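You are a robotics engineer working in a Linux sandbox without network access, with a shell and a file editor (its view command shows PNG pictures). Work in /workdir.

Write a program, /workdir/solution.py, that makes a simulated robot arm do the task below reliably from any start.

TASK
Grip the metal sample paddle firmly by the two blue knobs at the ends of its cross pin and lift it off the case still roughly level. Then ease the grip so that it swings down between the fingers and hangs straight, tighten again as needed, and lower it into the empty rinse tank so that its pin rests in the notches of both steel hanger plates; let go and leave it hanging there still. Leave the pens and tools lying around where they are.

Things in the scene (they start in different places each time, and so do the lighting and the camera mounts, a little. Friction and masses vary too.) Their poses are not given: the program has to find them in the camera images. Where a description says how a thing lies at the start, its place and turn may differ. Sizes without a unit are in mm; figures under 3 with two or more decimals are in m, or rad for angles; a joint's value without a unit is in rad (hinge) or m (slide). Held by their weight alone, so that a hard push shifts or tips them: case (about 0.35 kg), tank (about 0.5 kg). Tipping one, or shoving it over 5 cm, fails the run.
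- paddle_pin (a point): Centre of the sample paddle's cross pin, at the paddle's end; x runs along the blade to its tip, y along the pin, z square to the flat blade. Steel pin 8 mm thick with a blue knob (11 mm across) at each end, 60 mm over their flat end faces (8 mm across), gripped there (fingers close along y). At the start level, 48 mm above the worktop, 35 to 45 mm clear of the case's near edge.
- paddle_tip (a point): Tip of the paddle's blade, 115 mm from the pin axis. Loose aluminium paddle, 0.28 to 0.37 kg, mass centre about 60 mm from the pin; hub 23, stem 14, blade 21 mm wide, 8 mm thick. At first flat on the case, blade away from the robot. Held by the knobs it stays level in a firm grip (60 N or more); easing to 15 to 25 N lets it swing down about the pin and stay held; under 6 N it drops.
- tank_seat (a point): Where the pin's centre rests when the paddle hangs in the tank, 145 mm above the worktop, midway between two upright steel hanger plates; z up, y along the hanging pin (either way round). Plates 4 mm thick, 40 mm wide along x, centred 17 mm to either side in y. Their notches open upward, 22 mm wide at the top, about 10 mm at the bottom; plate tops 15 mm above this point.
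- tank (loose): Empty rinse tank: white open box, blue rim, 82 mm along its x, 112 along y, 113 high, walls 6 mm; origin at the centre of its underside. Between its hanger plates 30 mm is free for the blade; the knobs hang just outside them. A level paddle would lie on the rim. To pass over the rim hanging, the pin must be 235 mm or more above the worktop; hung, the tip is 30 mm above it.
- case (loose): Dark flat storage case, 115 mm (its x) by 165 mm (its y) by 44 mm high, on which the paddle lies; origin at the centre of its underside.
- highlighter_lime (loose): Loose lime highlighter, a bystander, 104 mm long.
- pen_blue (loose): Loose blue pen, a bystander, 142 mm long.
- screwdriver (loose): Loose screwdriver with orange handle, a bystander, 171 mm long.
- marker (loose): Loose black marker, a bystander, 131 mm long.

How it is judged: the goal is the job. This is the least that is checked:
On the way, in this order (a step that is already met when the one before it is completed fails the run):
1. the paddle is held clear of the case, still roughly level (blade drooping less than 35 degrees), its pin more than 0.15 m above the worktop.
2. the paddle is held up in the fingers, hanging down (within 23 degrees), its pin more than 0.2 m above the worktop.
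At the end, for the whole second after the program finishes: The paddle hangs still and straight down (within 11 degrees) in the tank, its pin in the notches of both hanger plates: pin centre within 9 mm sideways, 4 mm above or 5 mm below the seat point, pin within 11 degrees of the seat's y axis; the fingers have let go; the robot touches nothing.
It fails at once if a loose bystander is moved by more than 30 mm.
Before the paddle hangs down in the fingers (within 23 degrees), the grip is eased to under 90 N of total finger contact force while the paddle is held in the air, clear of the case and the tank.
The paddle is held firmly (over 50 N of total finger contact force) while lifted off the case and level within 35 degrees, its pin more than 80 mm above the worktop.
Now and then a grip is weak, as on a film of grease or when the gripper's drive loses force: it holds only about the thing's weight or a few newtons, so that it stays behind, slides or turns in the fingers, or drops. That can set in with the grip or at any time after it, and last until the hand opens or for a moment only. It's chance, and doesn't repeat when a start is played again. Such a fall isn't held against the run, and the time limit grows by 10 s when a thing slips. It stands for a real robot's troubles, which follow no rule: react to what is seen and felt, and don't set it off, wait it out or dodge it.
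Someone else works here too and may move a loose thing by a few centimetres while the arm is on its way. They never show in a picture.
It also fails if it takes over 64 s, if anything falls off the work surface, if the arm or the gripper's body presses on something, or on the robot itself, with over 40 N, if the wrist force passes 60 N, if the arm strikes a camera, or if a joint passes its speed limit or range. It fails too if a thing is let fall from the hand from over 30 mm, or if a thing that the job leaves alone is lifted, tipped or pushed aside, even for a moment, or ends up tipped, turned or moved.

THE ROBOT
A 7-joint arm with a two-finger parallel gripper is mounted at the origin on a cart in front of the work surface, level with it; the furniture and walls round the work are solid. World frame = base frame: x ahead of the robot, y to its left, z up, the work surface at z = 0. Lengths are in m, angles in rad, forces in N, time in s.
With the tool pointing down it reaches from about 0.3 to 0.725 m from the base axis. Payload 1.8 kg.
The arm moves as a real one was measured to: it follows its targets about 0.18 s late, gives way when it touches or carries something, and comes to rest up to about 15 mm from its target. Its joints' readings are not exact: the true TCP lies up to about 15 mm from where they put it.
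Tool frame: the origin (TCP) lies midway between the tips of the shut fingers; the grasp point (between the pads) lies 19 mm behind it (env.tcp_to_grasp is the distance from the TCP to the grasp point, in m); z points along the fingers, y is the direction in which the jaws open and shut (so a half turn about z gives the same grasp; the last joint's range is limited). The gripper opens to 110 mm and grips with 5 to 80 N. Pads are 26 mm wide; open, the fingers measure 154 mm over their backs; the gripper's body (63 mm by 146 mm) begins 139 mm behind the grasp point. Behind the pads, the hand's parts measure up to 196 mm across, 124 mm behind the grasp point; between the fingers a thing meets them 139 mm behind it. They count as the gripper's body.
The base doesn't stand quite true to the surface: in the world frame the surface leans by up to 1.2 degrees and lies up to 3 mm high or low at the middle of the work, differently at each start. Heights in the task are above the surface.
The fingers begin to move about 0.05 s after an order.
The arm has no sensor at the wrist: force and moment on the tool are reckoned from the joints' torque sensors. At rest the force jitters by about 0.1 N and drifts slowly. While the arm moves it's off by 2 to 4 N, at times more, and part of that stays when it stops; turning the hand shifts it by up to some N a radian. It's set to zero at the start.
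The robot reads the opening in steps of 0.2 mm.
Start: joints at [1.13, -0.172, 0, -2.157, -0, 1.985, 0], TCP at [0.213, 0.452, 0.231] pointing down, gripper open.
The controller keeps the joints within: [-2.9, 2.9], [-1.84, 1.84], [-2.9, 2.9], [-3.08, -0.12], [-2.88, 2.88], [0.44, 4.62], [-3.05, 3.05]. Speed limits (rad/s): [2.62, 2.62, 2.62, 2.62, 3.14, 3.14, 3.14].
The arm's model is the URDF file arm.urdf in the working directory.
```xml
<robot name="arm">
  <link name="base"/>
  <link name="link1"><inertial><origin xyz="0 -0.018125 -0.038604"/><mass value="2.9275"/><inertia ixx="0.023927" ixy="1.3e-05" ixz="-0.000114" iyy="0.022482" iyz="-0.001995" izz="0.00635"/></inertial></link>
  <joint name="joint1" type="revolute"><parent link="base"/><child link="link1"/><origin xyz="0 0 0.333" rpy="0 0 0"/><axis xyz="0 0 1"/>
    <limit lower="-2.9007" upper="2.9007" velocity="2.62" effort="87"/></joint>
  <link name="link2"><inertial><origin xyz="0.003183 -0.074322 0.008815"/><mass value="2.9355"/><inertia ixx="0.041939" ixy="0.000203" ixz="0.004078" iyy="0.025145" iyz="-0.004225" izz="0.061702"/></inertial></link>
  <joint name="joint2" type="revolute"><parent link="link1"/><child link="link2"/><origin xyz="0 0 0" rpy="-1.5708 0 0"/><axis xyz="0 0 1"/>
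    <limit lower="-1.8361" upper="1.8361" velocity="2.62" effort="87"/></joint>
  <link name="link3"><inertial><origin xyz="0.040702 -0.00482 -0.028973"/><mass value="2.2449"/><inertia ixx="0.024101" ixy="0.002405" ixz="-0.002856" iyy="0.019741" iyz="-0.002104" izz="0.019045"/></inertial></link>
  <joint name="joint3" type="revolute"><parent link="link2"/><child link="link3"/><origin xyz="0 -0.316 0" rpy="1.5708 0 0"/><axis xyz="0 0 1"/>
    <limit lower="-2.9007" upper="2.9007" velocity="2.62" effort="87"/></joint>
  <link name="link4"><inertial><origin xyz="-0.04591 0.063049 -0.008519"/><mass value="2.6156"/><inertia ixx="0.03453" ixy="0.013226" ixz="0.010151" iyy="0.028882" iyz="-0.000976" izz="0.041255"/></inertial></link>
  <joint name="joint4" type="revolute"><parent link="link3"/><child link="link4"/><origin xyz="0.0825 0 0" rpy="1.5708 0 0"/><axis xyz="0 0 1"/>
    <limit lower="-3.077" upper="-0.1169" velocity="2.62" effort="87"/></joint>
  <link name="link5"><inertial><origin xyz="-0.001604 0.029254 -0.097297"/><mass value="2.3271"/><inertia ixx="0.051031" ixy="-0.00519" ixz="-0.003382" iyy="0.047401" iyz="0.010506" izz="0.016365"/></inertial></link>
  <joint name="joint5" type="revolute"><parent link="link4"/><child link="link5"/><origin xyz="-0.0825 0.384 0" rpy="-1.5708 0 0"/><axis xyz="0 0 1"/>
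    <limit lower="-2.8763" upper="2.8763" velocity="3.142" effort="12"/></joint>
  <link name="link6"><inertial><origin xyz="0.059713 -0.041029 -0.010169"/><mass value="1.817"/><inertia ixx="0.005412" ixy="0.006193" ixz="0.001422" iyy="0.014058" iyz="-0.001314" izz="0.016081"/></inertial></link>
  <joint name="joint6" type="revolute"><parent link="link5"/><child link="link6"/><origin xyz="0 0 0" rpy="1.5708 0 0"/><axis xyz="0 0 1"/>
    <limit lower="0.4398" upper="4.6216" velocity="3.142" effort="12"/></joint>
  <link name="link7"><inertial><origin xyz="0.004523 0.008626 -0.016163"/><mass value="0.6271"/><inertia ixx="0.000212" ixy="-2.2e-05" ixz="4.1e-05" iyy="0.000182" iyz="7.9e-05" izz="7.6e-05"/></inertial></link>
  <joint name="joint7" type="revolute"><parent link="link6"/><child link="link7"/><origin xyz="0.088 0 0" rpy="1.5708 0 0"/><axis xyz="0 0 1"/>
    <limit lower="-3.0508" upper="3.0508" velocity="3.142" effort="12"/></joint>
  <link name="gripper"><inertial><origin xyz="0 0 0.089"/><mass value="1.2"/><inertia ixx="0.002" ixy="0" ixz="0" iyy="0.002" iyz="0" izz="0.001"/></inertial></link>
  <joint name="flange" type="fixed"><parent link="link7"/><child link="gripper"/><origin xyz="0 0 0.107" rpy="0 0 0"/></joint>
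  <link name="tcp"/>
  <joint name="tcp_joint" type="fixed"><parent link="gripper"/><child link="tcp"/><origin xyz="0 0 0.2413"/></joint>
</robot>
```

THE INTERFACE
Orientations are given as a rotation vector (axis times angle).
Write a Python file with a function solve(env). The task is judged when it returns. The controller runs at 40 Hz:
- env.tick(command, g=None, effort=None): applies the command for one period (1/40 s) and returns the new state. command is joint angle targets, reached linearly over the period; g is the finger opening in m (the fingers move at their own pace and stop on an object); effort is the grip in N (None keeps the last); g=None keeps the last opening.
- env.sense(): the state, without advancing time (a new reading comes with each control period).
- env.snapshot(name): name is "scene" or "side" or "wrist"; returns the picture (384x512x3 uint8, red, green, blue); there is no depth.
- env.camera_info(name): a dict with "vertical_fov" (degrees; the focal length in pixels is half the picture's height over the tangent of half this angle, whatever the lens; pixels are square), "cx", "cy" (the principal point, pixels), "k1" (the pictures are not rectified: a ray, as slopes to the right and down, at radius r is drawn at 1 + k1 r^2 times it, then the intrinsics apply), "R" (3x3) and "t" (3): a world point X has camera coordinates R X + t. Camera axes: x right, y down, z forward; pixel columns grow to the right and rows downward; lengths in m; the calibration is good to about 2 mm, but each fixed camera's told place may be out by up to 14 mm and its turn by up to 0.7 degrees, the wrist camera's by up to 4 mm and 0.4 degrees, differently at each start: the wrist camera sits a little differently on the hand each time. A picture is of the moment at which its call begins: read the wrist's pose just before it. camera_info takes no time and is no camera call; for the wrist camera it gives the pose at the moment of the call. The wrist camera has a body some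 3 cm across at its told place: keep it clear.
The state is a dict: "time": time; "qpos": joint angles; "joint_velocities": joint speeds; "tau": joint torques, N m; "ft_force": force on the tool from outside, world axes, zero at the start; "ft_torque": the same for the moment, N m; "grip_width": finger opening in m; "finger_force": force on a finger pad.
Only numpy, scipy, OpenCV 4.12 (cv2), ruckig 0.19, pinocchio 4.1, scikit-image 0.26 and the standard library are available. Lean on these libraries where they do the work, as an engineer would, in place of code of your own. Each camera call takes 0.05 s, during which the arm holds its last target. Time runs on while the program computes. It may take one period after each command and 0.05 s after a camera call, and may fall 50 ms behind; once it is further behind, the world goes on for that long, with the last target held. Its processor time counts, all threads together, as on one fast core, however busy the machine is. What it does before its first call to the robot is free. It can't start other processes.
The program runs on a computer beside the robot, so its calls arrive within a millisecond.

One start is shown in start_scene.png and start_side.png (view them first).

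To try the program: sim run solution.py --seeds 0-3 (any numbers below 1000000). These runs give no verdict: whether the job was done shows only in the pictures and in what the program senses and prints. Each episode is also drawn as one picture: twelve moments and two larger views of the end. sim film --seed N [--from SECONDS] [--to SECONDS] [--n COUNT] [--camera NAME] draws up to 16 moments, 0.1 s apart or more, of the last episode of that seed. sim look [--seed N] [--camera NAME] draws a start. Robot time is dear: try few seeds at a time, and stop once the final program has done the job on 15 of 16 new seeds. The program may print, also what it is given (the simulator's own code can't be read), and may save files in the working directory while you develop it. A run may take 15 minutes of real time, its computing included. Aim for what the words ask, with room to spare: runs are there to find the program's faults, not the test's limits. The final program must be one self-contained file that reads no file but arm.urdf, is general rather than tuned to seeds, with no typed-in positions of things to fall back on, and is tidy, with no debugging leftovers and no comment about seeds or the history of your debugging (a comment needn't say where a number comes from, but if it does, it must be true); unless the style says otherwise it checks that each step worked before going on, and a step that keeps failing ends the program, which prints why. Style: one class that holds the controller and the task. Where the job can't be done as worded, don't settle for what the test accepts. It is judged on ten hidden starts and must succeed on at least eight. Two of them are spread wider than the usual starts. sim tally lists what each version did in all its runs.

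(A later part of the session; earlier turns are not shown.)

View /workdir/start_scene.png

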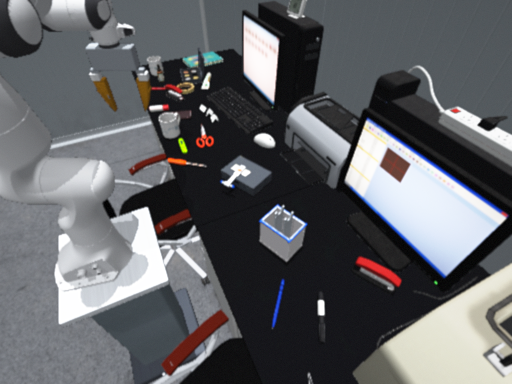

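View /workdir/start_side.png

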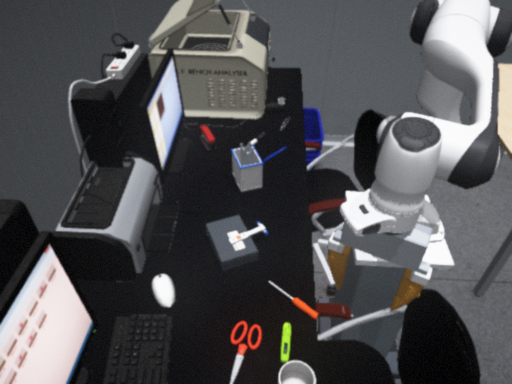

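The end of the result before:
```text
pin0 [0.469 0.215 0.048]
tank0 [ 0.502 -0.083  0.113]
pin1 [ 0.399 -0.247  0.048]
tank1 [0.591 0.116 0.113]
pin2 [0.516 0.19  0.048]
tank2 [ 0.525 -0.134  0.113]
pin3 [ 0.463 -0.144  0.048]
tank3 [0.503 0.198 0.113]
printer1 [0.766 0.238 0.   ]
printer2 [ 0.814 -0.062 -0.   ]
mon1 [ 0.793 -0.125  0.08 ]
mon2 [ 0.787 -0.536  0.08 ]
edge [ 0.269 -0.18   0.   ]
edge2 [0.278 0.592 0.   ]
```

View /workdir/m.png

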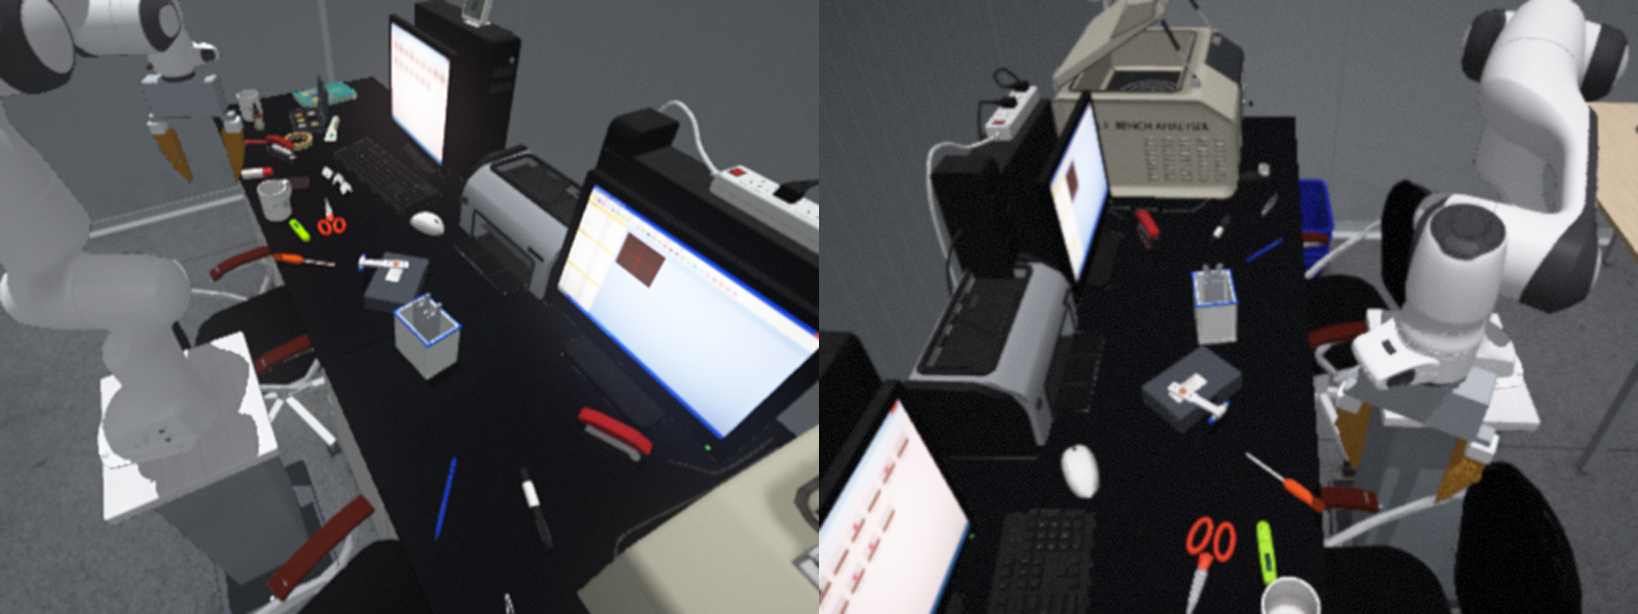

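```bash
cd /workdir; cat > dev/base.py <<'E'
import numpy as np, pinocchio as pin, pickle, time
from ruckig import Ruckig, InputParameter, Trajectory
DT=1/40
class B:
    def __init__(s,env):
        s.env=env; s.m=pin.buildModelFromUrdf('arm.urdf'); s.d=s.m.createData(); s.f=s.m.getFrameId('tcp')
        s.st=env.sense(); s.q=np.array(s.st['qpos']); T=s.fk(s.q); s.x=np.r_[T[:3,3],np.arctan2(T[1,0],T[0,0])]
        s.log=[]; s.shots=[]; s.off=np.zeros(7)
    def fk(s,q):
        pin.framesForwardKinematics(s.m,s.d,np.asarray(q)); return s.d.oMf[s.f].homogeneous.copy()
    def ik(s,x,q):
        c,n=np.cos(x[3]),np.sin(x[3]); R=np.array([[c,n,0],[n,-c,0],[0,0,-1]]); q=q.copy()
        for _ in range(4):
            T=s.fk(q); e=np.r_[x[:3]-T[:3,3],pin.log3(R@T[:3,:3].T)]
            J=pin.computeFrameJacobian(s.m,s.d,q,s.f,pin.LOCAL_WORLD_ALIGNED); J[:,2]=0
            q+=J.T@np.linalg.solve(J@J.T+1e-6*np.eye(6),e)
        return q
    def tick(s,g=None,e=None):
        s.st=s.env.tick(s.q+s.off,g,e); s.log.append(dict(s.st,cmd=s.q.copy(),off=s.off.copy(),x=s.x.copy()))
    def wait(s,t,g=None,e=None):
        for _ in range(int(round(t/DT))): s.tick(g,e)
    def move(s,x,v=.3,a=.8):
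        i=InputParameter(4); i.current_position=list(s.x); i.target_position=list(x); i.max_velocity=[v]*3+[1.2]; i.max_acceleration=[a]*3+[3]; i.max_jerk=[a*6]*3+[15]
        tr=Trajectory(4); Ruckig(4).calculate(i,tr); t=0
        while t<tr.duration:
            t+=DT; s.x=np.array(tr.at_time(min(t,tr.duration))[0]); s.q=s.ik(s.x,s.q); s.tick()
    def err(s):
        T=s.fk(s.st['qpos']); return (T[:3,3]-s.x[:3])*1e3
    def settle(s,t,k=3):
        for _ in range(int(t/DT)):
            s.off+=k*DT*(s.q-s.st['qpos']); s.tick()
    def snap(s,tag,names=('wrist',)):
        for n in names:
            st=s.env.sense(); c=s.env.camera_info(n); s.shots.append(dict(tag=tag,name=n,c=c,st=st,T=s.fk(st['qpos']),im=s.env.snapshot(n)))
E
cat dev/base.py > dev/p1.py; cat >> dev/p1.py <<'E'
def solve(env):
    np.set_printoptions(precision=2,suppress=True)
    b=B(env); al=('wrist','scene','side'); b.snap('start',al)
    for tag,x in [('over',[.44,0,.32,0]),('p3',[.47,.215,.22,.6]),('p2',[.47,.215,.13,.6]),('p1',[.47,.215,.085,.6]),('up',[.47,.215,.3,.6]),('t3',[.50,-.083,.3,0]),('t2',[.50,-.083,.24,0]),('t1',[.50,-.083,.19,0]),('t1b',[.50,-.083,.19,.6])]:
        b.move(x); o=[]
        for k in range(3): b.wait(.2); o.append(b.err())
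        for k in range(4): b.settle(.25); o.append(b.err())
        print(tag,b.st['time'],*o,b.st['ft_force']); b.snap(tag,al)
    b.move([.45,-.083,.3,0])
    for g in (.08,.06,.03,0.):
        b.wait(.8,g,20); b.snap('g%g'%g,al); print(b.st['grip_width'],b.st['finger_force'])
    pickle.dump((b.log,b.shots),open('data/p1.pkl','wb'))
E
sim run dev/p1.py --seeds 0
cat > dev/mont.py <<'E'
import pickle,sys,cv2,numpy as np
def mont(ims,cols,out='m.png'):
    while len(ims)%cols: ims.append(np.zeros_like(ims[0]))
    cv2.imwrite(out,np.vstack([np.hstack(ims[i:i+cols]) for i in range(0,len(ims),cols)]))
if __name__=='__main__':
    log,sh=pickle.load(open(sys.argv[1],'rb'))[:2]
    ims=[]
    for s in sh:
        if s['name']==sys.argv[2]:
            i=s['im'][:,:,::-1].copy(); cv2.putText(i,s['tag'],(5,20),0,.6,(0,255,255),2); ims.append(i)
    a,b=(int(sys.argv[3]),int(sys.argv[4])) if len(sys.argv)>3 else (0,99)
    mont(ims[a:b],3)
E
python3 dev/mont.py data/p1.pkl wrist 1 13
```

View /workdir/m.png

```text
seed 0: ran (32.42 s)
  peaks (forces smoothed over 0.04 s; joint_speed as a share of its limit): {'wrist_N': 1.87, 'joint_speed': 0.31}
  printed:
    over 3.825 [-0.08 -0.64 -3.2 ] [ 0.18  1.02 -3.06] [ 0.11  1.17 -2.61] [-0.85  0.87 -1.87] [-1.15  0.16  0.12] [ 0.21 -0.21  0.14] [ 0.81 -0.31 -0.27] [ 2.15 -3.18 -1.63]
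    p3 6.85 [-4.89 -1.05 -3.26] [-2.54 -0.87 -1.01] [-2.16 -0.7  -0.58] [-1.74 -1.19 -0.53] [ 1.31 -0.73  0.2 ] [2.72 0.98 0.68] [2.77 1.68 0.78] [ 1.1   0.14 -1.  ]
    p2 9.475 [ 0.64  0.47 -0.07] [1.13 0.71 0.06] [1.18 0.71 0.07] [1.18 0.7  0.07] [1.17 0.71 0.07] [1.18 0.72 0.08] [1.17 0.71 0.07] [ 1.76 -0.8   0.29]
    p1 11.9 [-3.7  -1.55  2.4 ] [-3.22 -1.33  2.45] [-3.14 -1.3   2.47] [-3.08 -1.27  2.49] [-2.9  -1.18  2.45] [-2.85 -1.17  0.55] [-2.86 -1.17 -1.65] [ 3.02 -0.48 -0.99]
    up 14.925 [ 6.54  3.19 -2.82] [ 6.26  3.07 -3.4 ] [ 6.26  3.07 -3.48] [ 4.52  2.27 -3.93] [ 1.19  0.75 -2.71] [ 0.42  0.35 -0.4 ] [0.61 0.04 0.07] [ 1.81 -1.46 -1.9 ]
    t3 18.225 [-8.5 -1.1  3. ] [-8.31  0.06  2.8 ] [-8.29  0.12  2.81] [-6.53 -0.03  2.75] [-1.68  0.03  0.61] [ 0.56  0.09 -1.12] [ 1.18  0.05 -0.45] [ 2.5  -3.06 -1.26]
    t2 20.725 [ 8.16 -1.04  1.53] [ 8.73 -1.15  1.68] [ 8.79 -1.15  1.7 ] [ 8.72 -1.15  1.59] [ 5.14 -0.69  0.04] [-0.1   0.02 -0.05] [-2.01  0.38  0.33] [ 5.64 -3.3  -1.46]
    t1 23.175 [-6.35  1.01  1.11] [-5.78  0.91  1.26] [-5.74  0.88  1.27] [-5.74  0.88  1.26] [-5.72  0.89  0.67] [-4.2   0.64 -1.53] [ 0.7  -0.17 -1.45] [ 2.61 -3.69 -1.61]
    t1b 26.05 [ 3.89  1.75 -0.85] [ 3.89  1.75 -0.85] [ 3.89  1.74 -0.85] [ 3.88  1.72 -0.85] [ 3.57  0.74 -0.89] [ 1.77  0.08 -1.32] [ 0.75  0.19 -1.48] [ 1.58 -0.57  2.09]
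    0.08000600000000001 0.0
    0.05995 0.0
    0.030084000000000003 0.0
    0.000436 0.0
seed 0 drawn, picture: /workdir/pics/film_2_0.png
1 run
```

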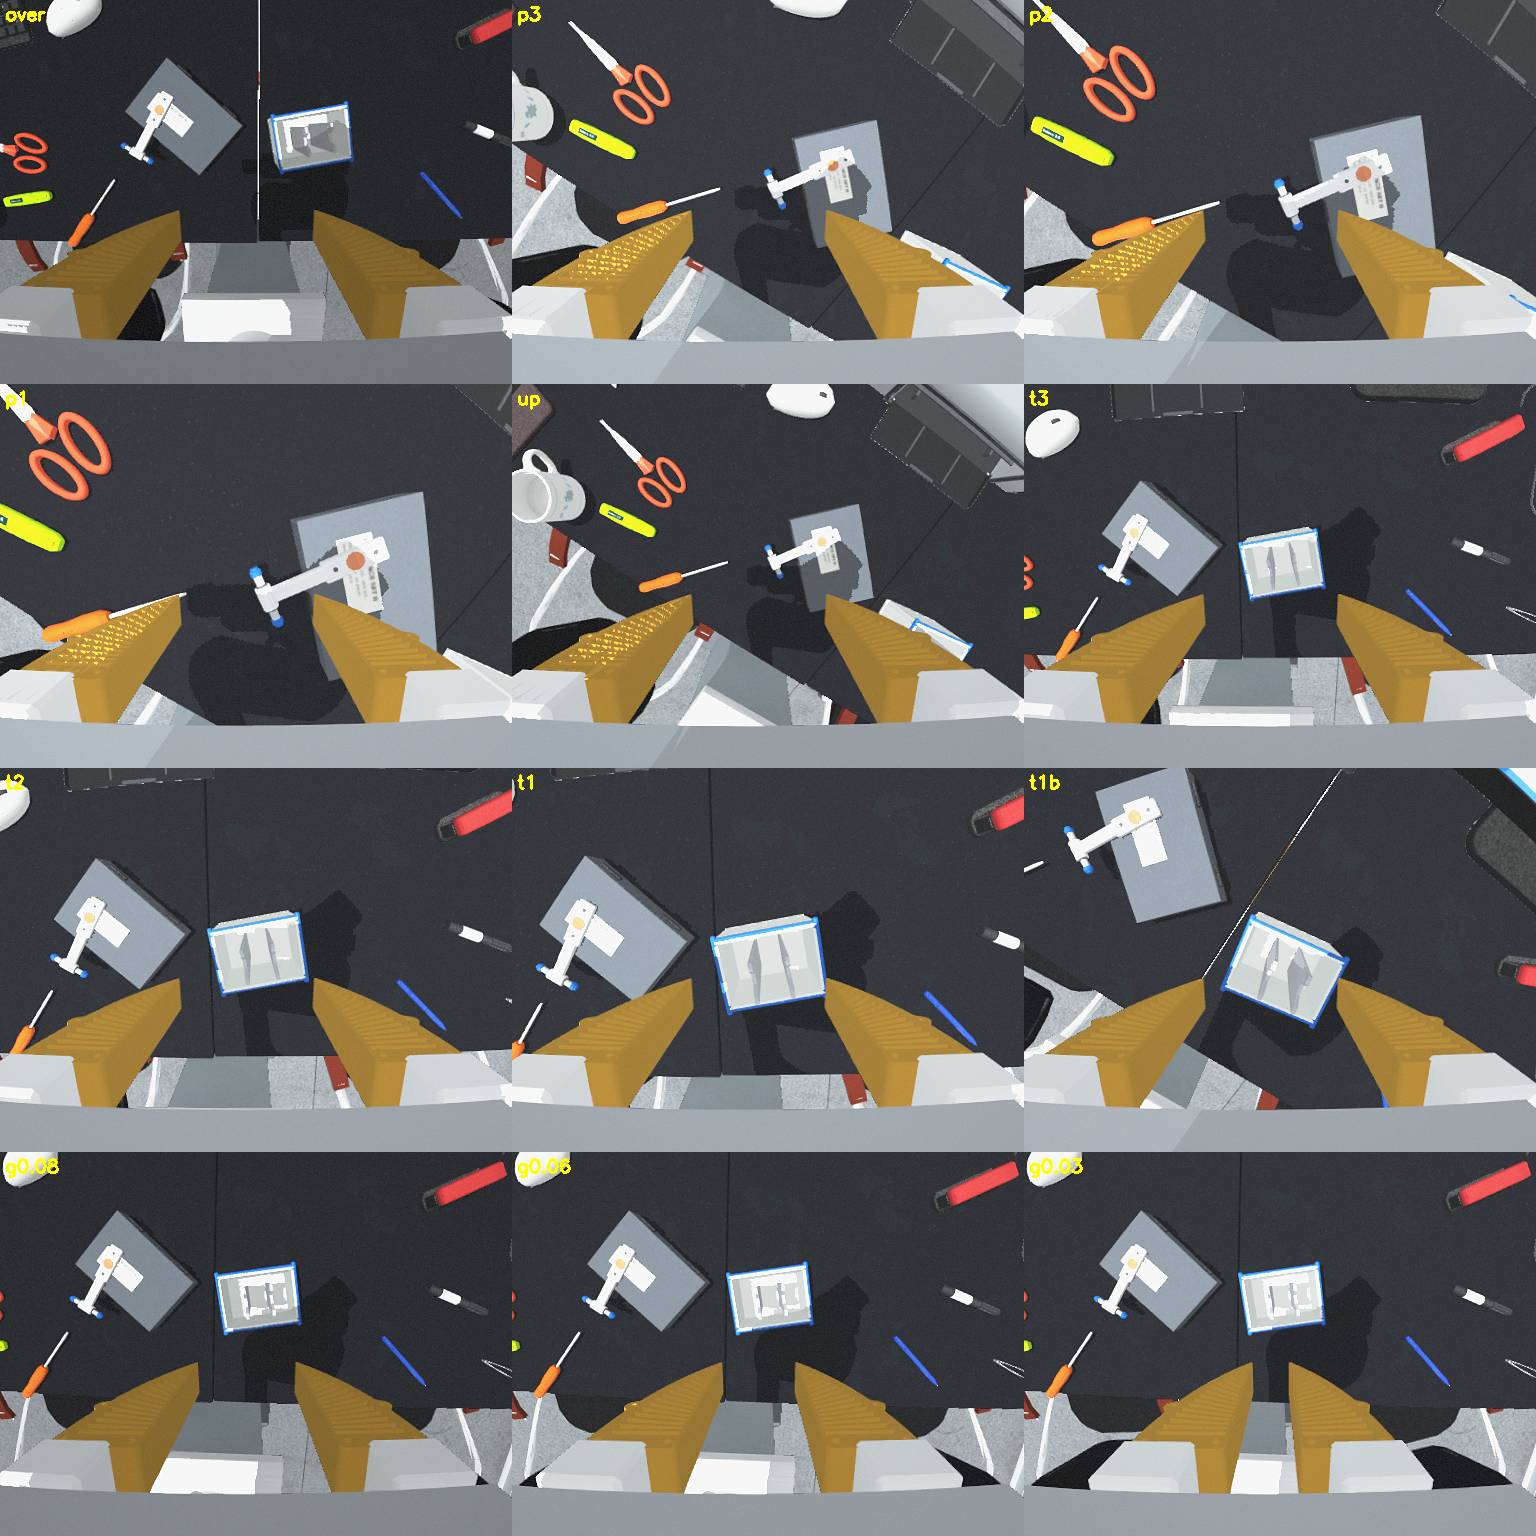

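```bash
cd /workdir; cat > dev/plot.py <<'E'
import cv2,numpy as np
def plot(rows,t,out='m.png',W=1600,H=170):
    cols=[(200,0,0),(0,140,0),(0,0,220),(0,0,0),(200,0,200)]; ims=[]
    for name,ys in rows:
        im=np.full((H,W,3),255,np.uint8); lo=min(np.min(y) for y in ys); hi=max(np.max(y) for y in ys)+1e-9
        X=((t-t[0])/(t[-1]-t[0])*(W-1))
        for s in range(int(np.ceil(t[0])),int(t[-1])+1):
            x=int((s-t[0])/(t[-1]-t[0])*(W-1)); cv2.line(im,(x,0),(x,H),(225,225,225)); cv2.putText(im,str(s),(x,H-3),0,.35,(90,90,90))
        if lo<0<hi: y=int(H-5-(0-lo)/(hi-lo)*(H-10)); cv2.line(im,(0,y),(W,y),(180,180,180))
        for y,c in zip(ys,cols): cv2.polylines(im,[np.c_[X,H-5-(np.asarray(y)-lo)/(hi-lo)*(H-10)].astype(np.int32)],False,c,1,cv2.LINE_AA)
        cv2.putText(im,f'{name} [{lo:.4g},{hi:.4g}]',(5,14),0,.5,(0,0,0)); cv2.line(im,(0,H-1),(W,H-1),(0,0,0)); ims.append(im)
    cv2.imwrite(out,np.vstack(ims))
E
cat > dev/a1.py <<'E'
import sys; sys.path.insert(0,'dev')
import pickle,numpy as np,cv2
from plot import plot
from mont import mont
log,sh=pickle.load(open('data/p1.pkl','rb'))
A=lambda k:np.array([l[k] for l in log])
t=A('time');q=A('qpos');c=A('cmd')+A('off');v=A('joint_velocities')
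cd=np.array([np.interp(t-.18,t,c[:,j]) for j in range(7)]).T
plot([(f'j{j+1} cmd(delayed)-q mrad, vel*50',[(cd-q)[:,j]*1e3,np.clip(v[:,j]*50,-10,10)]) for j in range(7)]+[('F',list(A('ft_force').T))],t,'m2.png')
w={s['tag']:s for s in sh if s['name']=='wrist'}
def crop(tag,u,v,r=64): return cv2.resize(w[tag]['im'][v-r:v+r,u-r:u+r,::-1],None,fx=4,fy=4,interpolation=cv2.INTER_NEAREST)
mont([crop('over',150,130),crop('p2',310,190),crop('p1',300,200),crop('over',310,135),crop('t2',256,185),crop('t1',256,195)],3)
E
python3 dev/a1.py
```

View /workdir/m.png

View /workdir/m2.png

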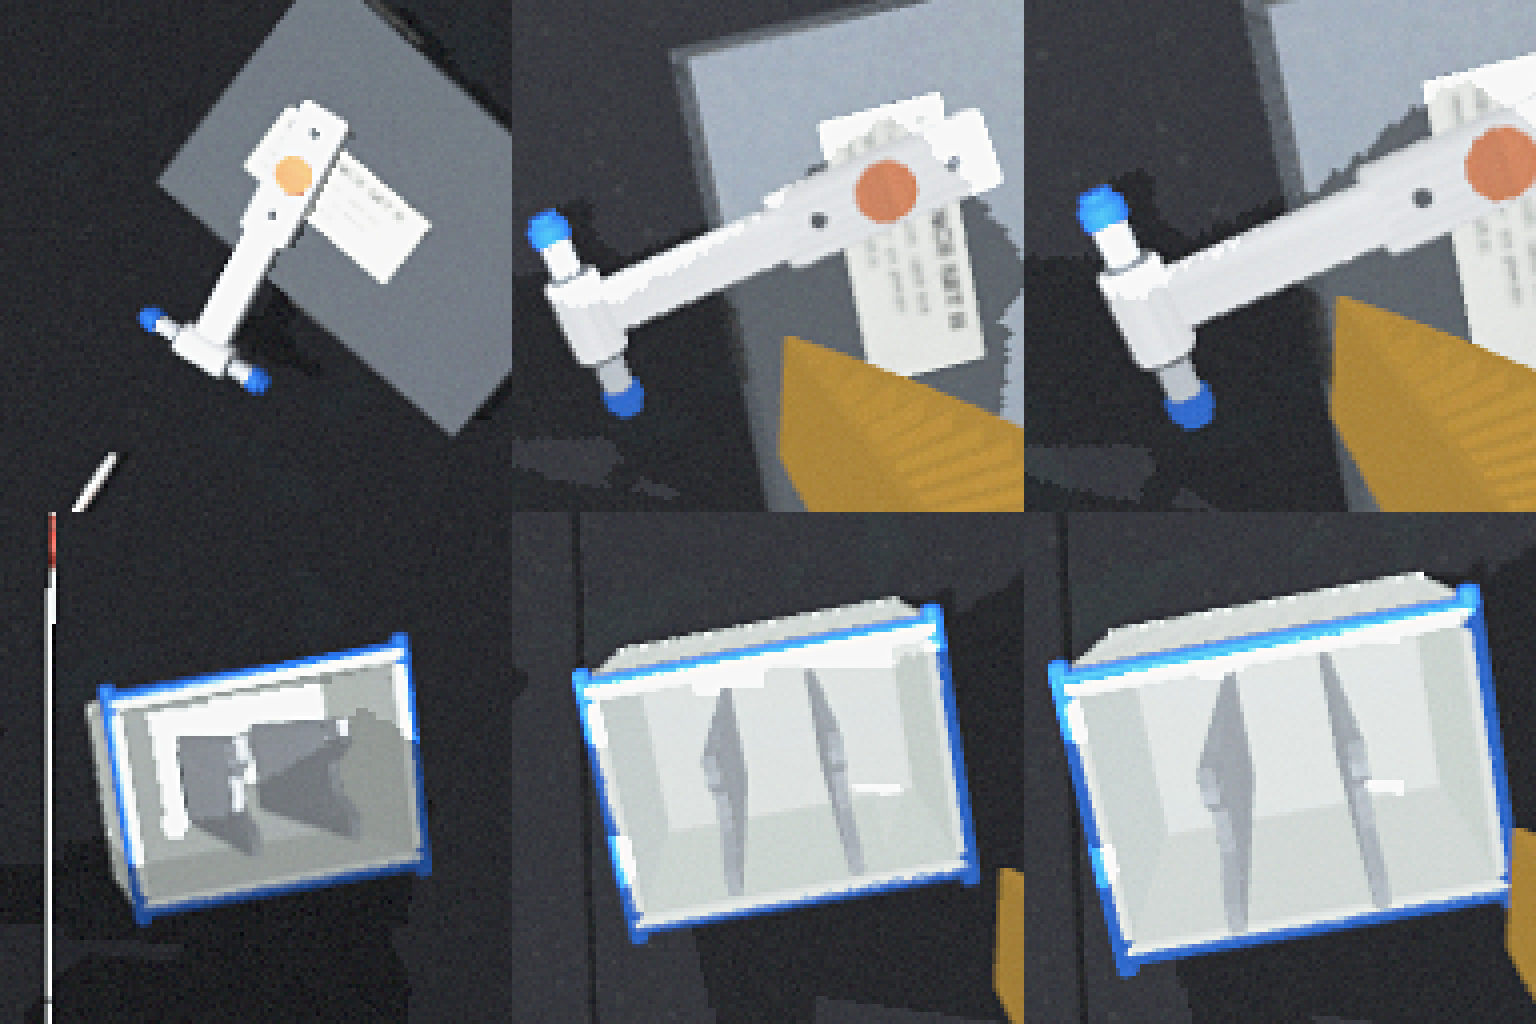

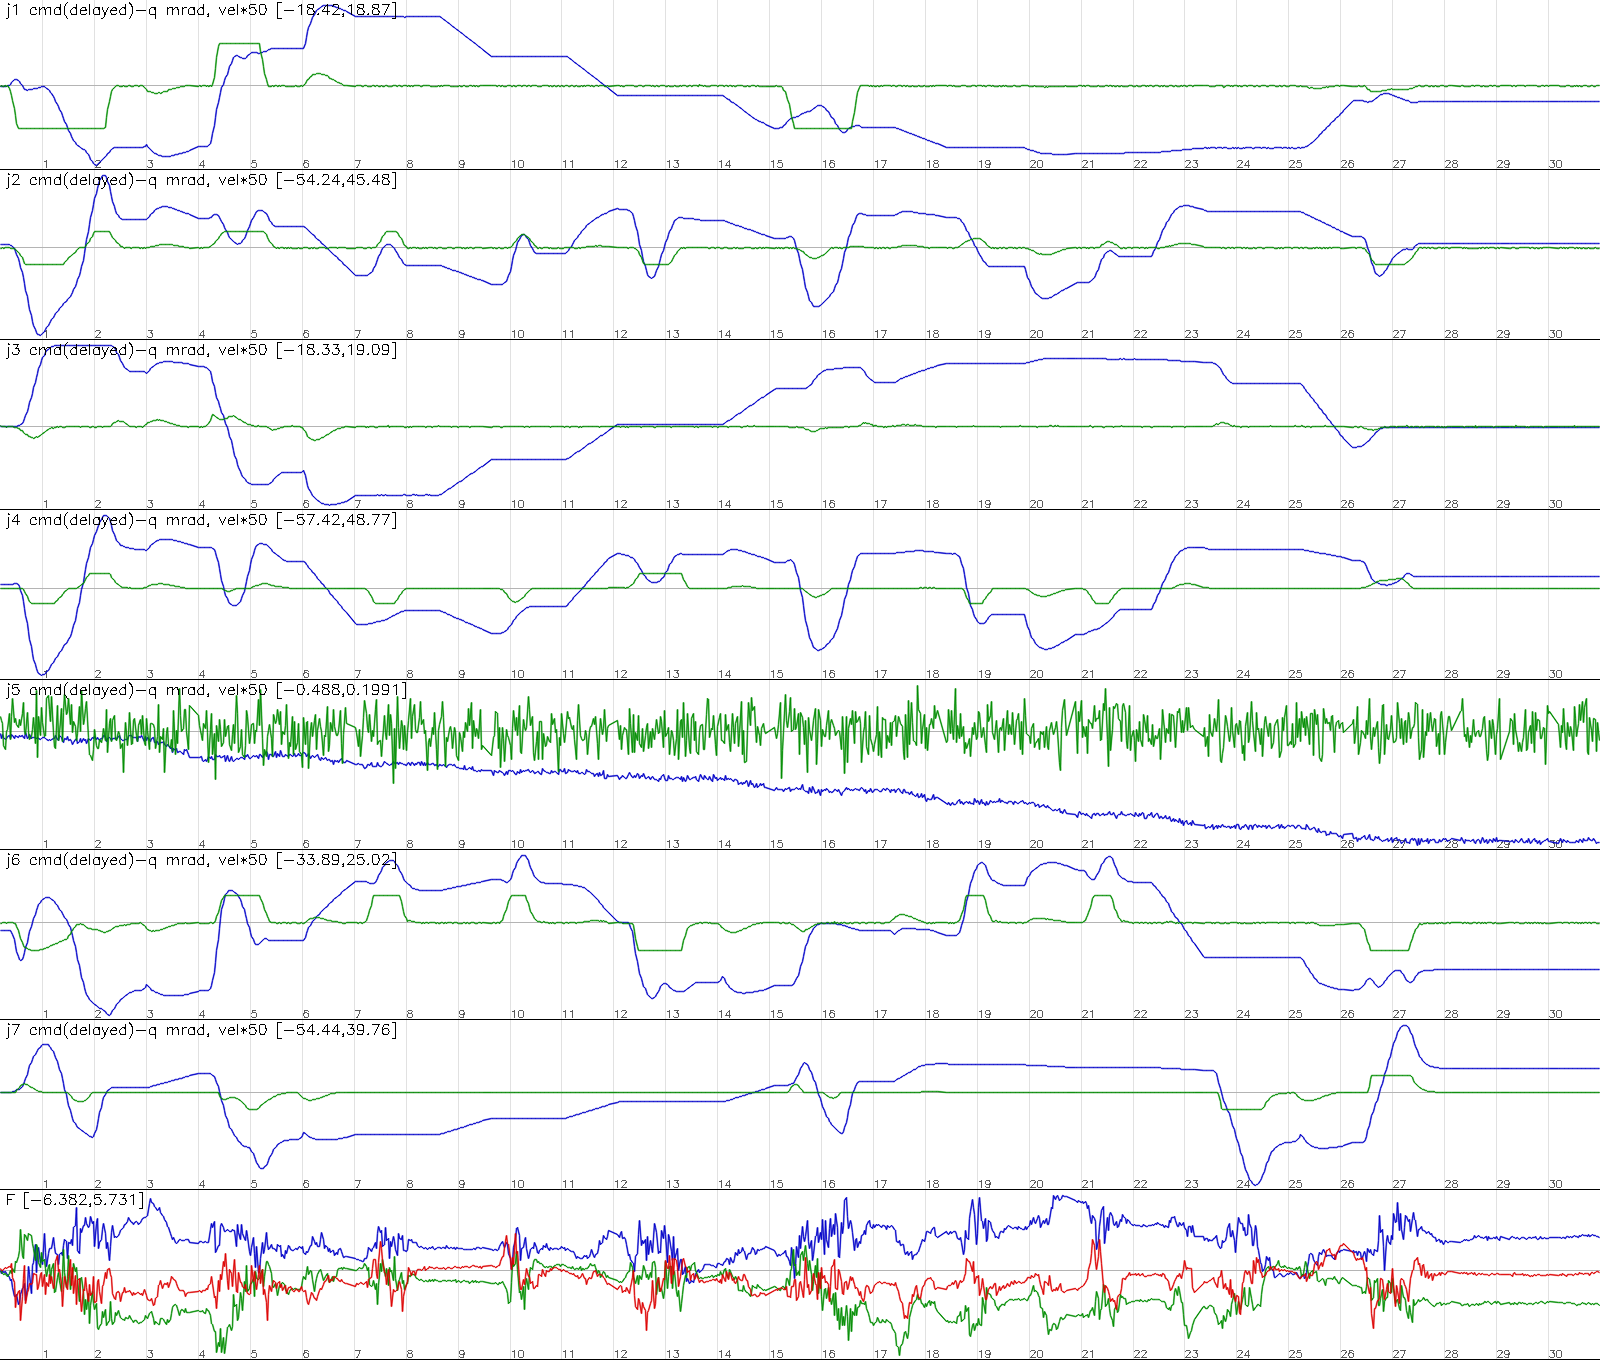

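```bash
cd /workdir; cat > dev/id.py <<'E'
import pickle,numpy as np,pinocchio as pin,sys
from scipy.signal import savgol_filter
from scipy.optimize import least_squares
np.set_printoptions(precision=3,suppress=True,linewidth=160)
log,sh=pickle.load(open('data/p1.pkl','rb'))
A=lambda k:np.array([l[k] for l in log])
t=A('time');q=A('qpos');c=A('cmd')+A('off');v=A('joint_velocities');tau=A('tau')
m=pin.buildModelFromUrdf('arm.urdf');d=m.createData()
a=savgol_filter(v,5,2,deriv=1,delta=.025,axis=0)
fid=m.getFrameId('gripper')
J=np.array([pin.computeFrameJacobian(m,d,x,fid,pin.LOCAL_WORLD_ALIGNED).copy() for x in q])
J2=np.array([pin.computeFrameJacobian(m,d,x,m.getFrameId('tcp'),pin.LOCAL_WORLD_ALIGNED).copy() for x in q])
dyn=np.array([pin.rnea(m,d,x,y,z)-pin.computeGeneralizedGravity(m,d,x) for x,y,z in zip(q,v,a)])
grav=np.array([pin.computeGeneralizedGravity(m,d,x).copy() for x in q])
print('tau-model rms',np.std(tau-grav-dyn,axis=0), np.std(dyn,axis=0))
mask=np.abs(v)>.015
print(mask.sum(0))
for JJ,nm in ((J,'flange'),(J2,'tcp')):
  for delay in (0,.0125,.025,.04,.06,.08):
    cd=np.array([np.interp(t-delay,t,c[:,j]) for j in range(7)]).T; e=cd-q
    rows=[];y=[]
    for i in range(len(t)):
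        Jt,Jr=JJ[i][:3],JJ[i][3:]
        X=np.c_[np.diag(e[i]),-np.diag(v[i]),-np.diag(np.sign(v[i])),-np.diag(a[i]),Jt.T@Jt@e[i],Jr.T@Jr@e[i],-Jt.T@Jt@v[i],-Jr.T@Jr@v[i]]
        rows.append(X[mask[i]]);y.append(dyn[i][mask[i]])
    X=np.vstack(rows);y=np.concatenate(y)
    # scale fixed by the assumed joint stiffness prior
    p=np.linalg.lstsq(X,y,rcond=None)[0]
    print(nm,delay,'rms',np.std(X@p-y),'\n Kq',p[:7],'D',p[7:14],'\n Fc',p[14:21],'arm',p[21:28],'\n cart',p[28:])
E
python3 dev/id.py
```

```text
tau-model rms [0.742 1.015 0.893 1.308 0.361 0.513 0.396] [0.504 0.835 0.536 0.52  0.043 0.062 0.002]
[250 419 120 401   0 476 257]
flange 0 rms 0.17371218194756977 
 Kq [11.765 12.254 26.215  8.853 -0.    11.766  1.435] D [ 2.61   2.92   1.795  2.763 -0.     1.828  0.314] 
 Fc [0.448 0.652 0.409 0.627 0.    0.214 0.255] arm [ 0.02  -0.382 -0.283  0.042 -0.     0.102  0.104] 
 cart [232.657   8.547  32.821   1.525]
flange 0.0125 rms 0.15553038638008612 
 Kq [19.113 15.888 30.437 11.575 -0.    13.419  0.672] D [3.804 3.733 2.23  3.474 0.    1.929 0.196] 
 Fc [0.539 0.752 0.466 0.728 0.    0.243 0.251] arm [ 0.066 -0.279 -0.261  0.066 -0.     0.099  0.082] 
 cart [260.361   9.298  33.553   1.533]
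flange 0.025 rms 0.13835341442672586 
 Kq [23.904 19.231 31.472 13.205 -0.    15.393 -0.183] D [ 4.372  4.374  1.905  3.922 -0.     2.06   0.066] 
 Fc [0.58  0.845 0.484 0.807 0.    0.27  0.233] arm [ 0.036 -0.207 -0.292  0.052  0.     0.098  0.058] 
 cart [290.778   9.609  34.477   1.468]
flange 0.04 rms 0.12839140766781598 
 Kq [25.303 22.247 28.67  13.575 -0.    17.735 -1.061] D [ 4.19   4.792  0.662  4.049  0.     2.174 -0.066] 
 Fc [ 0.564  0.93   0.456  0.864 -0.     0.297  0.202] arm [-0.069 -0.186 -0.372 -0.014 -0.     0.095  0.032] 
 cart [325.651   9.447  35.012   1.318]
flange 0.06 rms 0.14150903403700377 
 Kq [21.829 24.571 18.287 11.599 -0.    20.555 -1.9  ] D [ 3.069  4.823 -2.316  3.7   -0.     2.226 -0.192] 
 Fc [ 0.463  0.998  0.342  0.869 -0.     0.32   0.154] arm [-0.282 -0.263 -0.565 -0.173 -0.     0.087  0.005] 
 cart [366.612   8.575  34.559   1.065]
flange 0.08 rms 0.181800758709107 
 Kq [16.34  25.113  4.489  8.21  -0.    22.178 -2.432] D [ 1.763  4.414 -5.847  3.083 -0.     2.069 -0.265] 
 Fc [0.342 1.008 0.187 0.81  0.    0.325 0.113] arm [-0.509 -0.45  -0.816 -0.378 -0.     0.072 -0.01 ] 
 cart [391.273   7.567  31.607   0.839]
tcp 0 rms 0.21159241666860162 
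 Kq [  2.58   22.699  13.734 -13.982   0.     24.65    1.466] D [ 0.862  3.862 -2.513 -1.493 -0.     4.15   0.275] 
 Fc [ 0.284  0.534  0.189  0.029 -0.     0.563  0.196] arm [-0.346 -0.582 -0.949 -0.389 -0.     0.334  0.08 ] 
 cart [182.708   6.288  26.642   1.156]
tcp 0.0125 rms 0.20744933788977257 
 Kq [  6.923  26.373  14.797 -14.309  -0.     27.149   0.803] D [ 1.609  4.374 -2.618 -1.212 -0.     4.304  0.163] 
 Fc [0.326 0.595 0.198 0.047 0.    0.606 0.178] arm [-0.347 -0.539 -0.992 -0.39   0.     0.321  0.058] 
 cart [197.432   6.317  26.52    1.074]
tcp 0.025 rms 0.20665766234304425 
 Kq [  9.697  29.804  14.11  -15.147  -0.     29.61    0.143] D [ 1.982  4.754 -3.092 -1.039 -0.     4.412  0.056] 
 Fc [0.336 0.65  0.185 0.054 0.    0.641 0.15 ] arm [-0.395 -0.525 -1.07  -0.409  0.     0.302  0.037] 
 cart [212.234   6.001  26.329   0.945]
tcp 0.04 rms 0.21231318867711596 
 Kq [ 10.518  33.094  11.522 -16.468   0.     31.948  -0.437] D [ 1.946  4.953 -3.963 -0.925  0.     4.378 -0.036] 
 Fc [0.313 0.696 0.149 0.052 0.    0.669 0.116] arm [-0.489 -0.555 -1.177 -0.453 -0.     0.269  0.018] 
 cart [227.503   5.287  25.571   0.761]
tcp 0.06 rms 0.23162591978245747 
 Kq [  9.41   36.05    5.745 -18.322   0.     33.812  -0.84 ] D [ 1.527  4.853 -5.542 -0.819 -0.     4.086 -0.102] 
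 Fc [ 0.248  0.727  0.077  0.032 -0.     0.677  0.074] arm [-0.646 -0.667 -1.352 -0.539  0.     0.212  0.002] 
 cart [241.241   4.062  23.508   0.524]
tcp 0.08 rms 0.2613159552587162 
 Kq [  8.284  37.212  -0.214 -19.128  -0.     33.671  -0.967] D [ 1.117  4.415 -7.14  -0.591  0.     3.497 -0.124] 
 Fc [0.19  0.724 0.008 0.006 0.    0.651 0.044] arm [-0.798 -0.847 -1.532 -0.642  0.     0.148 -0.005] 
 cart [242.631   3.033  19.827   0.356]
```

```bash
cd /workdir; cat > dev/plant.py <<'E'
import numpy as np,pinocchio as pin
m=pin.buildModelFromUrdf('arm.urdf');d=m.createData();fid=m.getFrameId('gripper');tid=m.getFrameId('tcp')
class Plant:
    def __init__(s,q,p,h=.005):
        s.q=np.array(q,float);s.v=np.zeros(7);s.p=p;s.h=h;s.t=0;s.T=[-1,0.];s.C=[s.q.copy(),s.q.copy()];s.f=np.zeros(7);s.F=np.zeros(3)
    def run(s,c,dt=.025):
        p=s.p;s.T.append(s.t+dt);s.C.append(np.array(c));s.T=s.T[-8:];s.C=s.C[-8:];C=np.array(s.C)
        J=pin.computeFrameJacobian(m,d,s.q,fid,pin.LOCAL_WORLD_ALIGNED).copy()
        Jt=pin.computeFrameJacobian(m,d,s.q,tid,pin.LOCAL_WORLD_ALIGNED)[:3].copy()
        K=np.diag(p['Kq'])+J.T@(p['Kx'][:,None]*J);D=np.diag(p['Dq'])+J.T@(p['Dx'][:,None]*J)
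        M=pin.crba(m,d,s.q);M=np.triu(M)+np.triu(M,1).T+np.diag(p['arm']);b=pin.nonLinearEffects(m,d,s.q,s.v).copy()-pin.computeGeneralizedGravity(m,d,s.q)
        W=np.linalg.inv(M+s.h*D)*s.h;Fc=p['Fc']
        for _ in range(int(round(dt/s.h))):
            s.t+=s.h;x=np.interp(s.t-p['delay'],s.T,np.arange(len(s.T)));i=min(int(x),len(C)-2);cc=C[i]+(x-i)*(C[i+1]-C[i])
            v=s.v+W@(K@(cc-s.q)-D@s.v-b+Jt.T@s.F+s.f+p.get('bias',0))
            for _ in range(3):
                for j in range(7):
                    n=min(max(s.f[j]-v[j]/W[j,j],-Fc[j]),Fc[j]);v+=W[:,j]*(n-s.f[j]);s.f[j]=n
            s.v=v;s.q=s.q+s.h*v
def params(x):
    return dict(Kq=np.array([40,30,50,25,35,25,10.])*x[0],Dq=np.array([4,6,5,5,3,2,1.])*x[1],Kx=np.array([400*x[2]]*3+[15*x[3]]*3),Dx=np.array([37*x[4]]*3+[2*x[5]]*3),delay=x[6]*.03,arm=np.array([.2]*4+[.1]*3)*x[7],Fc=np.array([x[8],x[9],x[10],x[11],.6,x[12],x[13]]))
E
cat > dev/fit.py <<'E'
import sys;sys.path.insert(0,'dev')
import pickle,numpy as np
from plant import *
from scipy.optimize import least_squares
from multiprocessing import Pool
np.set_printoptions(precision=3,suppress=True,linewidth=160)
log,sh=pickle.load(open('data/p1.pkl','rb'));log=log[:900]
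A=lambda k:np.array([l[k] for l in log])
t=A('time');q=A('qpos');c=A('cmd')+A('off')
def res(x):
    P=Plant(q[0],params(x));o=[]
    for i in range(1,len(t)):
        for _ in range(int(round((t[i]-t[i-1])/.025))-1): P.run(c[i-1])
        P.run(c[i]);o.append(P.q-q[i])
    return np.r_[np.ravel(o)*1e3,(x[:8]-1)*10]
x=np.array([1,1,1,1,1,1,1,1,.9,1.2,.7,1.1,.4,.3])
print(res(x).std())
with Pool(4) as pool:
    def jac(x):
        r=pool.map(res,[x]+[x+.02*e for e in np.eye(len(x))]);return np.array([(k-r[0])/.02 for k in r[1:]]).T
    r=least_squares(res,x,jac,max_nfev=12,bounds=(0,5))
print(r.x,r.fun[:-8].reshape(-1,7).std(0));np.save('data/plant.npy',r.x)
E
OMP_NUM_THREADS=1 python3 dev/fit.py
```

```text
8.70540295012985
[0.75  0.977 0.945 1.198 1.074 1.124 1.798 0.416 0.852 0.798 0.291 1.031 0.371 0.663] [1.039 1.715 0.794 0.915 0.007 1.113 2.536]
```

```bash
cd /workdir; cat > dev/ctl.py <<'E'
import sys;sys.path.insert(0,'dev')
import numpy as np,itertools
from plant import *
from base import B
from ruckig import Ruckig, InputParameter, Trajectory
from multiprocessing import Pool
np.set_printoptions(precision=2,suppress=True,linewidth=160)
x0=np.load('data/plant.npy')
KQ=np.array([30,24,38,20,26,20,8.]);KX=np.array([380]*3+[17.]*3);DQ=np.array([4,6,5,5,3,2,1.]);DX=np.array([39]*3+[2.2]*3);FC=np.array([.8,.85,.4,.95,.4,.36,.5])
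class E:
    def __init__(s,p): s.P=Plant([.4,-.1,0,-2.2,0,2.1,0],p)
    def sense(s): return dict(qpos=s.P.q.copy(),v=s.P.v.copy())
    def tick(s,c): s.P.run(c);return s.sense()
def trial(a):
    (kp,ki,kf,e0,kd),(fs,dl,load)=a
    x=x0.copy();x[8:]*=fs;x[6]=dl;e=E(params(x));e.P.F[2]=-load;b=B(e);st=e.sense();I=np.zeros(7);out=[];hist=[b.q.copy()]*4;vh=[np.zeros(7)]*4
    for tgt,v in [([.47,.2,.2,.5],.35),([.474,.197,.2,.52],.35),([.474,.197,.05,.52],.1),([.52,-.1,.28,-.3],.35),([.517,-.102,.28,-.3],.35),([.517,-.102,.15,-.3],.06)]:
        i=InputParameter(4);i.current_position=list(b.x);i.target_position=tgt;i.max_velocity=[v]*3+[1.2];i.max_acceleration=[.8]*3+[3];i.max_jerk=[5]*3+[15]
        tr=Trajectory(4);Ruckig(4).calculate(i,tr);t=0;er=[]
        while t<tr.duration+1.2:
            t+=.025;b.x=np.array(tr.at_time(min(t,tr.duration))[0]);qn=b.ik(b.x,b.q);vr=(qn-b.q)/.025;b.q=qn;hist.append(qn);ar=(vr-vh[-1])/.025;vh.append(vr)
            J=pin.computeFrameJacobian(m,d,qn,fid,pin.LOCAL_WORLD_ALIGNED);K=np.diag(KQ)+J.T@(KX[:,None]*J);D=np.diag(DQ)+J.T@(DX[:,None]*J)
            M=pin.crba(m,d,qn);M=np.triu(M)+np.triu(M,1).T
            err=hist[-4]-st['qpos'];I+=ki*.025*np.clip(err,-.004,.004)
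            fr=kf*FC*np.clip(vr/.01+err/e0,-1,1)
            st=e.tick(qn+kp*err+I+np.linalg.solve(K,D@(vr+kd*(vh[-3]-st['v']))+M@ar+fr))
            er.append((b.fk(st['qpos'])[:3,3]-b.fk(hist[-3])[:3,3])*1e3)
        n=np.linalg.norm(er,axis=1);out.append([n[:-48].max(),n[-36:-24].max(),n[-16:].max()])
    o=np.array(out);return np.r_[o[[0,3],0].max(),o[[2,5],0].max(),o[:,1].max(),o[:,2].max()]
if __name__=='__main__':
  V=[(1,1.8,0),(1.4,1.8,3.3),(.7,2.2,0),(1,1,3.3)]
  with Pool(4) as pool:
    for g in itertools.product((1,2,3),(0,3),(.6,.9),(.001,.003),(0,.5)):
        r=np.array(pool.map(trial,[(g,v) for v in V]));print(g,*r)
E
OMP_NUM_THREADS=1 python3 dev/ctl.py
```

```text
(1, 0, 0.6, 0.001, 0) [4.45 2.99 1.69 1.69] [8.9  5.19 5.19 5.19] [6.02 3.09 0.99 0.44] [5.94 4.6  4.38 4.38]
(1, 0, 0.6, 0.001, 0.5) [3.6  2.59 1.49 1.49] [7.87 5.   5.   5.  ] [4.89 2.68 0.53 0.53] [5.1  4.38 4.38 4.38]
(1, 0, 0.6, 0.003, 0) [4.36 2.98 1.62 1.62] [8.81 5.17 5.17 5.17] [6.33 3.12 1.   0.98] [5.94 4.48 4.33 4.33]
(1, 0, 0.6, 0.003, 0.5) [3.6  2.57 1.6  1.6 ] [7.83 5.02 5.02 5.02] [5.01 2.73 1.03 1.03] [5.13 4.27 4.41 4.41]
(1, 0, 0.9, 0.001, 0) [3.59 2.01 0.7  0.65] [8.   4.59 4.6  4.59] [5.37 2.41 2.05 1.34] [5.06 5.51 3.82 3.82]
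(1, 0, 0.9, 0.001, 0.5) [2.76 1.66 0.67 0.67] [7.05 4.57 4.66 4.66] [3.96 2.14 1.24 0.82] [5.15 5.03 3.82 3.82]
(1, 0, 0.9, 0.003, 0) [3.42 2.13 1.19 1.19] [7.93 4.35 4.72 4.66] [5.14 2.46 1.63 0.78] [5.02 5.17 3.89 3.89]
(1, 0, 0.9, 0.003, 0.5) [2.73 1.74 1.11 1.11] [7.01 4.48 4.7  4.7 ] [3.82 2.06 0.75 0.75] [5.15 4.87 3.95 3.95]
(1, 3, 0.6, 0.001, 0) [4.05 2.77 1.61 0.74] [7.49 4.94 3.68 4.57] [6.17 3.03 2.19 1.09] [5.99 2.67 2.87 2.7 ]
(1, 3, 0.6, 0.001, 0.5) [3.03 2.42 2.28 2.  ] [6.44 4.19 4.37 4.75] [4.17 2.38 1.4  0.76] [5.67 2.31 3.02 2.9 ]
(1, 3, 0.6, 0.003, 0) [4.14 2.87 2.15 1.8 ] [7.49 4.57 4.02 5.03] [5.02 3.43 2.2  0.85] [6.46 2.57 2.88 2.72]
(1, 3, 0.6, 0.003, 0.5) [2.99 2.78 2.24 2.16] [6.44 4.07 4.69 5.25] [4.72 3.07 1.23 0.96] [6.13 2.75 3.02 2.89]
(1, 3, 0.9, 0.001, 0) [3.74 2.64 0.84 0.35] [6.72 3.28 2.07 2.41] [4.34 2.78 3.53 2.24] [5.99 1.41 1.7  1.07]
(1, 3, 0.9, 0.001, 0.5) [2.71 1.61 0.61 0.55] [5.69 3.35 2.28 1.92] [3.57 2.27 2.22 0.76] [5.86 1.12 1.95 1.29]
(1, 3, 0.9, 0.003, 0) [3.19 3.37 0.92 0.65] [6.72 3.46 2.5  2.33] [5.86 2.83 2.58 1.39] [5.99 2.07 2.08 1.71]
(1, 3, 0.9, 0.003, 0.5) [2.52 2.38 1.02 0.7 ] [5.69 3.39 3.55 3.11] [5.04 2.25 1.38 0.66] [5.76 1.61 2.22 1.61]
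(2, 0, 0.6, 0.001, 0) [3.76 3.19 1.19 0.7 ] [7.57 4.48 3.98 3.41] [  5.04  48.3   70.07 120.81] [4.6  3.49 2.78 2.78]
(2, 0, 0.6, 0.001, 0.5) [3.31 2.38 0.79 0.79] [6.36 3.55 3.47 3.47] [4.09 2.75 0.96 0.34] [3.92 3.14 2.92 2.92]
(2, 0, 0.6, 0.003, 0) [3.68 3.31 1.19 0.83] [7.52 4.55 3.67 3.67] [  5.61  86.92 125.05 225.1 ] [4.6 3.4 2.8 2.8]
(2, 0, 0.6, 0.003, 0.5) [3.36 2.35 1.03 1.03] [6.3  3.47 3.45 3.45] [4.25 2.65 1.18 0.6 ] [3.92 3.12 2.93 2.93]
(2, 0, 0.9, 0.001, 0) [2.67 2.54 1.56 0.88] [6.35 4.51 3.67 3.06] [156.37    nan    nan    nan] [3.84 4.18 2.45 2.45]
(2, 0, 0.9, 0.001, 0.5) [2.2  1.77 0.55 0.46] [5.78 3.66 2.88 2.88] [ 9.87 28.03 31.65 34.2 ] [3.58 3.82 2.61 2.61]
(2, 0, 0.9, 0.003, 0) [3.17 2.36 1.06 0.8 ] [6.3  3.99 2.72 2.72] [59.46   nan   nan   nan] [3.84 3.75 2.53 2.53]
(2, 0, 0.9, 0.003, 0.5) [2.83 1.77 1.   1.  ] [5.8  3.58 2.92 2.92] [3.41 2.25 2.12 1.98] [3.58 3.59 2.62 2.62]
(2, 3, 0.6, 0.001, 0) [3.49 3.21 1.94 0.95] [6.1  5.04 2.43 1.79] [54.85   nan   nan   nan] [4.39 1.69 1.69 1.  ]
(2, 3, 0.6, 0.001, 0.5) [3.59 2.35 0.66 0.56] [5.33 3.47 2.12 2.01] [4.03 2.65 1.62 0.77] [3.92 1.51 1.59 1.35]
(2, 3, 0.6, 0.003, 0) [3.9  3.7  1.72 1.38] [6.1  5.07 2.3  1.68] [  7.75 286.73 515.17 770.42] [4.54 2.29 1.38 1.15]
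(2, 3, 0.6, 0.003, 0.5) [2.9  2.48 0.67 0.67] [5.33 3.52 2.39 2.55] [5.14 2.71 2.02 0.81] [4.13 1.39 1.6  1.36]
(2, 3, 0.9, 0.001, 0) [ 2.92  9.76 10.9  13.05] [5.49 4.42 1.95 0.89] [254.38    nan    nan    nan] [4.14 1.36 1.4  0.87]
(2, 3, 0.9, 0.001, 0.5) [2.18 1.88 0.78 0.65] [4.8  2.81 1.85 1.18] [18.   55.36 63.72 72.57] [3.82 0.98 1.21 0.76]
(2, 3, 0.9, 0.003, 0) [ 4.68 11.92 13.8  16.99] [5.49 4.39 2.28 0.9 ] [147.08    nan    nan    nan] [4.02 1.63 1.4  1.26]
(2, 3, 0.9, 0.003, 0.5) [3.07 1.6  0.68 0.68] [4.79 3.21 1.53 1.31] [4.25 2.36 2.1  1.66] [3.83 1.38 1.39 1.1 ]
(3, 0, 0.6, 0.001, 0) [nan nan nan nan] [1435.07     nan     nan     nan] [nan nan nan nan] [3.8  3.13 1.9  1.89]
(3, 0, 0.6, 0.001, 0.5) [146.98    nan    nan    nan] [  10.88 1313.19     nan     nan] [nan nan nan nan] [3.3  2.84 2.13 2.13]
(3, 0, 0.6, 0.003, 0) [nan nan nan nan] [38.94   nan   nan   nan] [nan nan nan nan] [3.8  2.99 1.83 1.83]
(3, 0, 0.6, 0.003, 0.5) [26.38   nan   nan   nan] [7.9 nan nan nan] [nan nan nan nan] [3.3  2.77 2.08 2.08]
(3, 0, 0.9, 0.001, 0) [nan nan nan nan] [nan nan nan nan] [nan nan nan nan] [3.32 5.05 6.3  7.09]
(3, 0, 0.9, 0.001, 0.5) [44.07   nan   nan   nan] [13.13   nan   nan   nan] [nan nan nan nan] [3.06 3.26 1.93 1.93]
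(3, 0, 0.9, 0.003, 0) [nan nan nan nan] [nan nan nan nan] [nan nan nan nan] [3.15 2.87 1.56 1.56]
(3, 0, 0.9, 0.003, 0.5) [87.09   nan   nan   nan] [13.22   nan   nan   nan] [nan nan nan nan] [3.03 2.98 1.91 1.91]
(3, 3, 0.6, 0.001, 0) [nan nan nan nan] [nan nan nan nan] [nan nan nan nan] [3.64 2.03 0.96 0.72]
(3, 3, 0.6, 0.001, 0.5) [763.02    nan    nan    nan] [11.35   nan   nan   nan] [nan nan nan nan] [3.26 1.12 1.05 0.96]
(3, 3, 0.6, 0.003, 0) [nan nan nan nan] [nan nan nan nan] [nan nan nan nan] [3.65 2.26 0.84 0.83]
(3, 3, 0.6, 0.003, 0.5) [13.76   nan   nan   nan] [   7.79 1458.19     nan     nan] [nan nan nan nan] [3.38 1.21 1.02 1.02]
(3, 3, 0.9, 0.001, 0) [nan nan nan nan] [nan nan nan nan] [nan nan nan nan] [ 3.76 33.42 53.19 82.48]
(3, 3, 0.9, 0.001, 0.5) [nan nan nan nan] [546.51    nan    nan    nan] [nan nan nan nan] [3.09 1.15 0.85 0.85]
(3, 3, 0.9, 0.003, 0) [nan nan nan nan] [nan nan nan nan] [nan nan nan nan] [3.38 1.65 0.88 0.72]
(3, 3, 0.9, 0.003, 0.5) [460.46    nan    nan    nan] [14.88   nan   nan   nan] [nan nan nan nan] [3.02 1.14 0.99 0.99]
```

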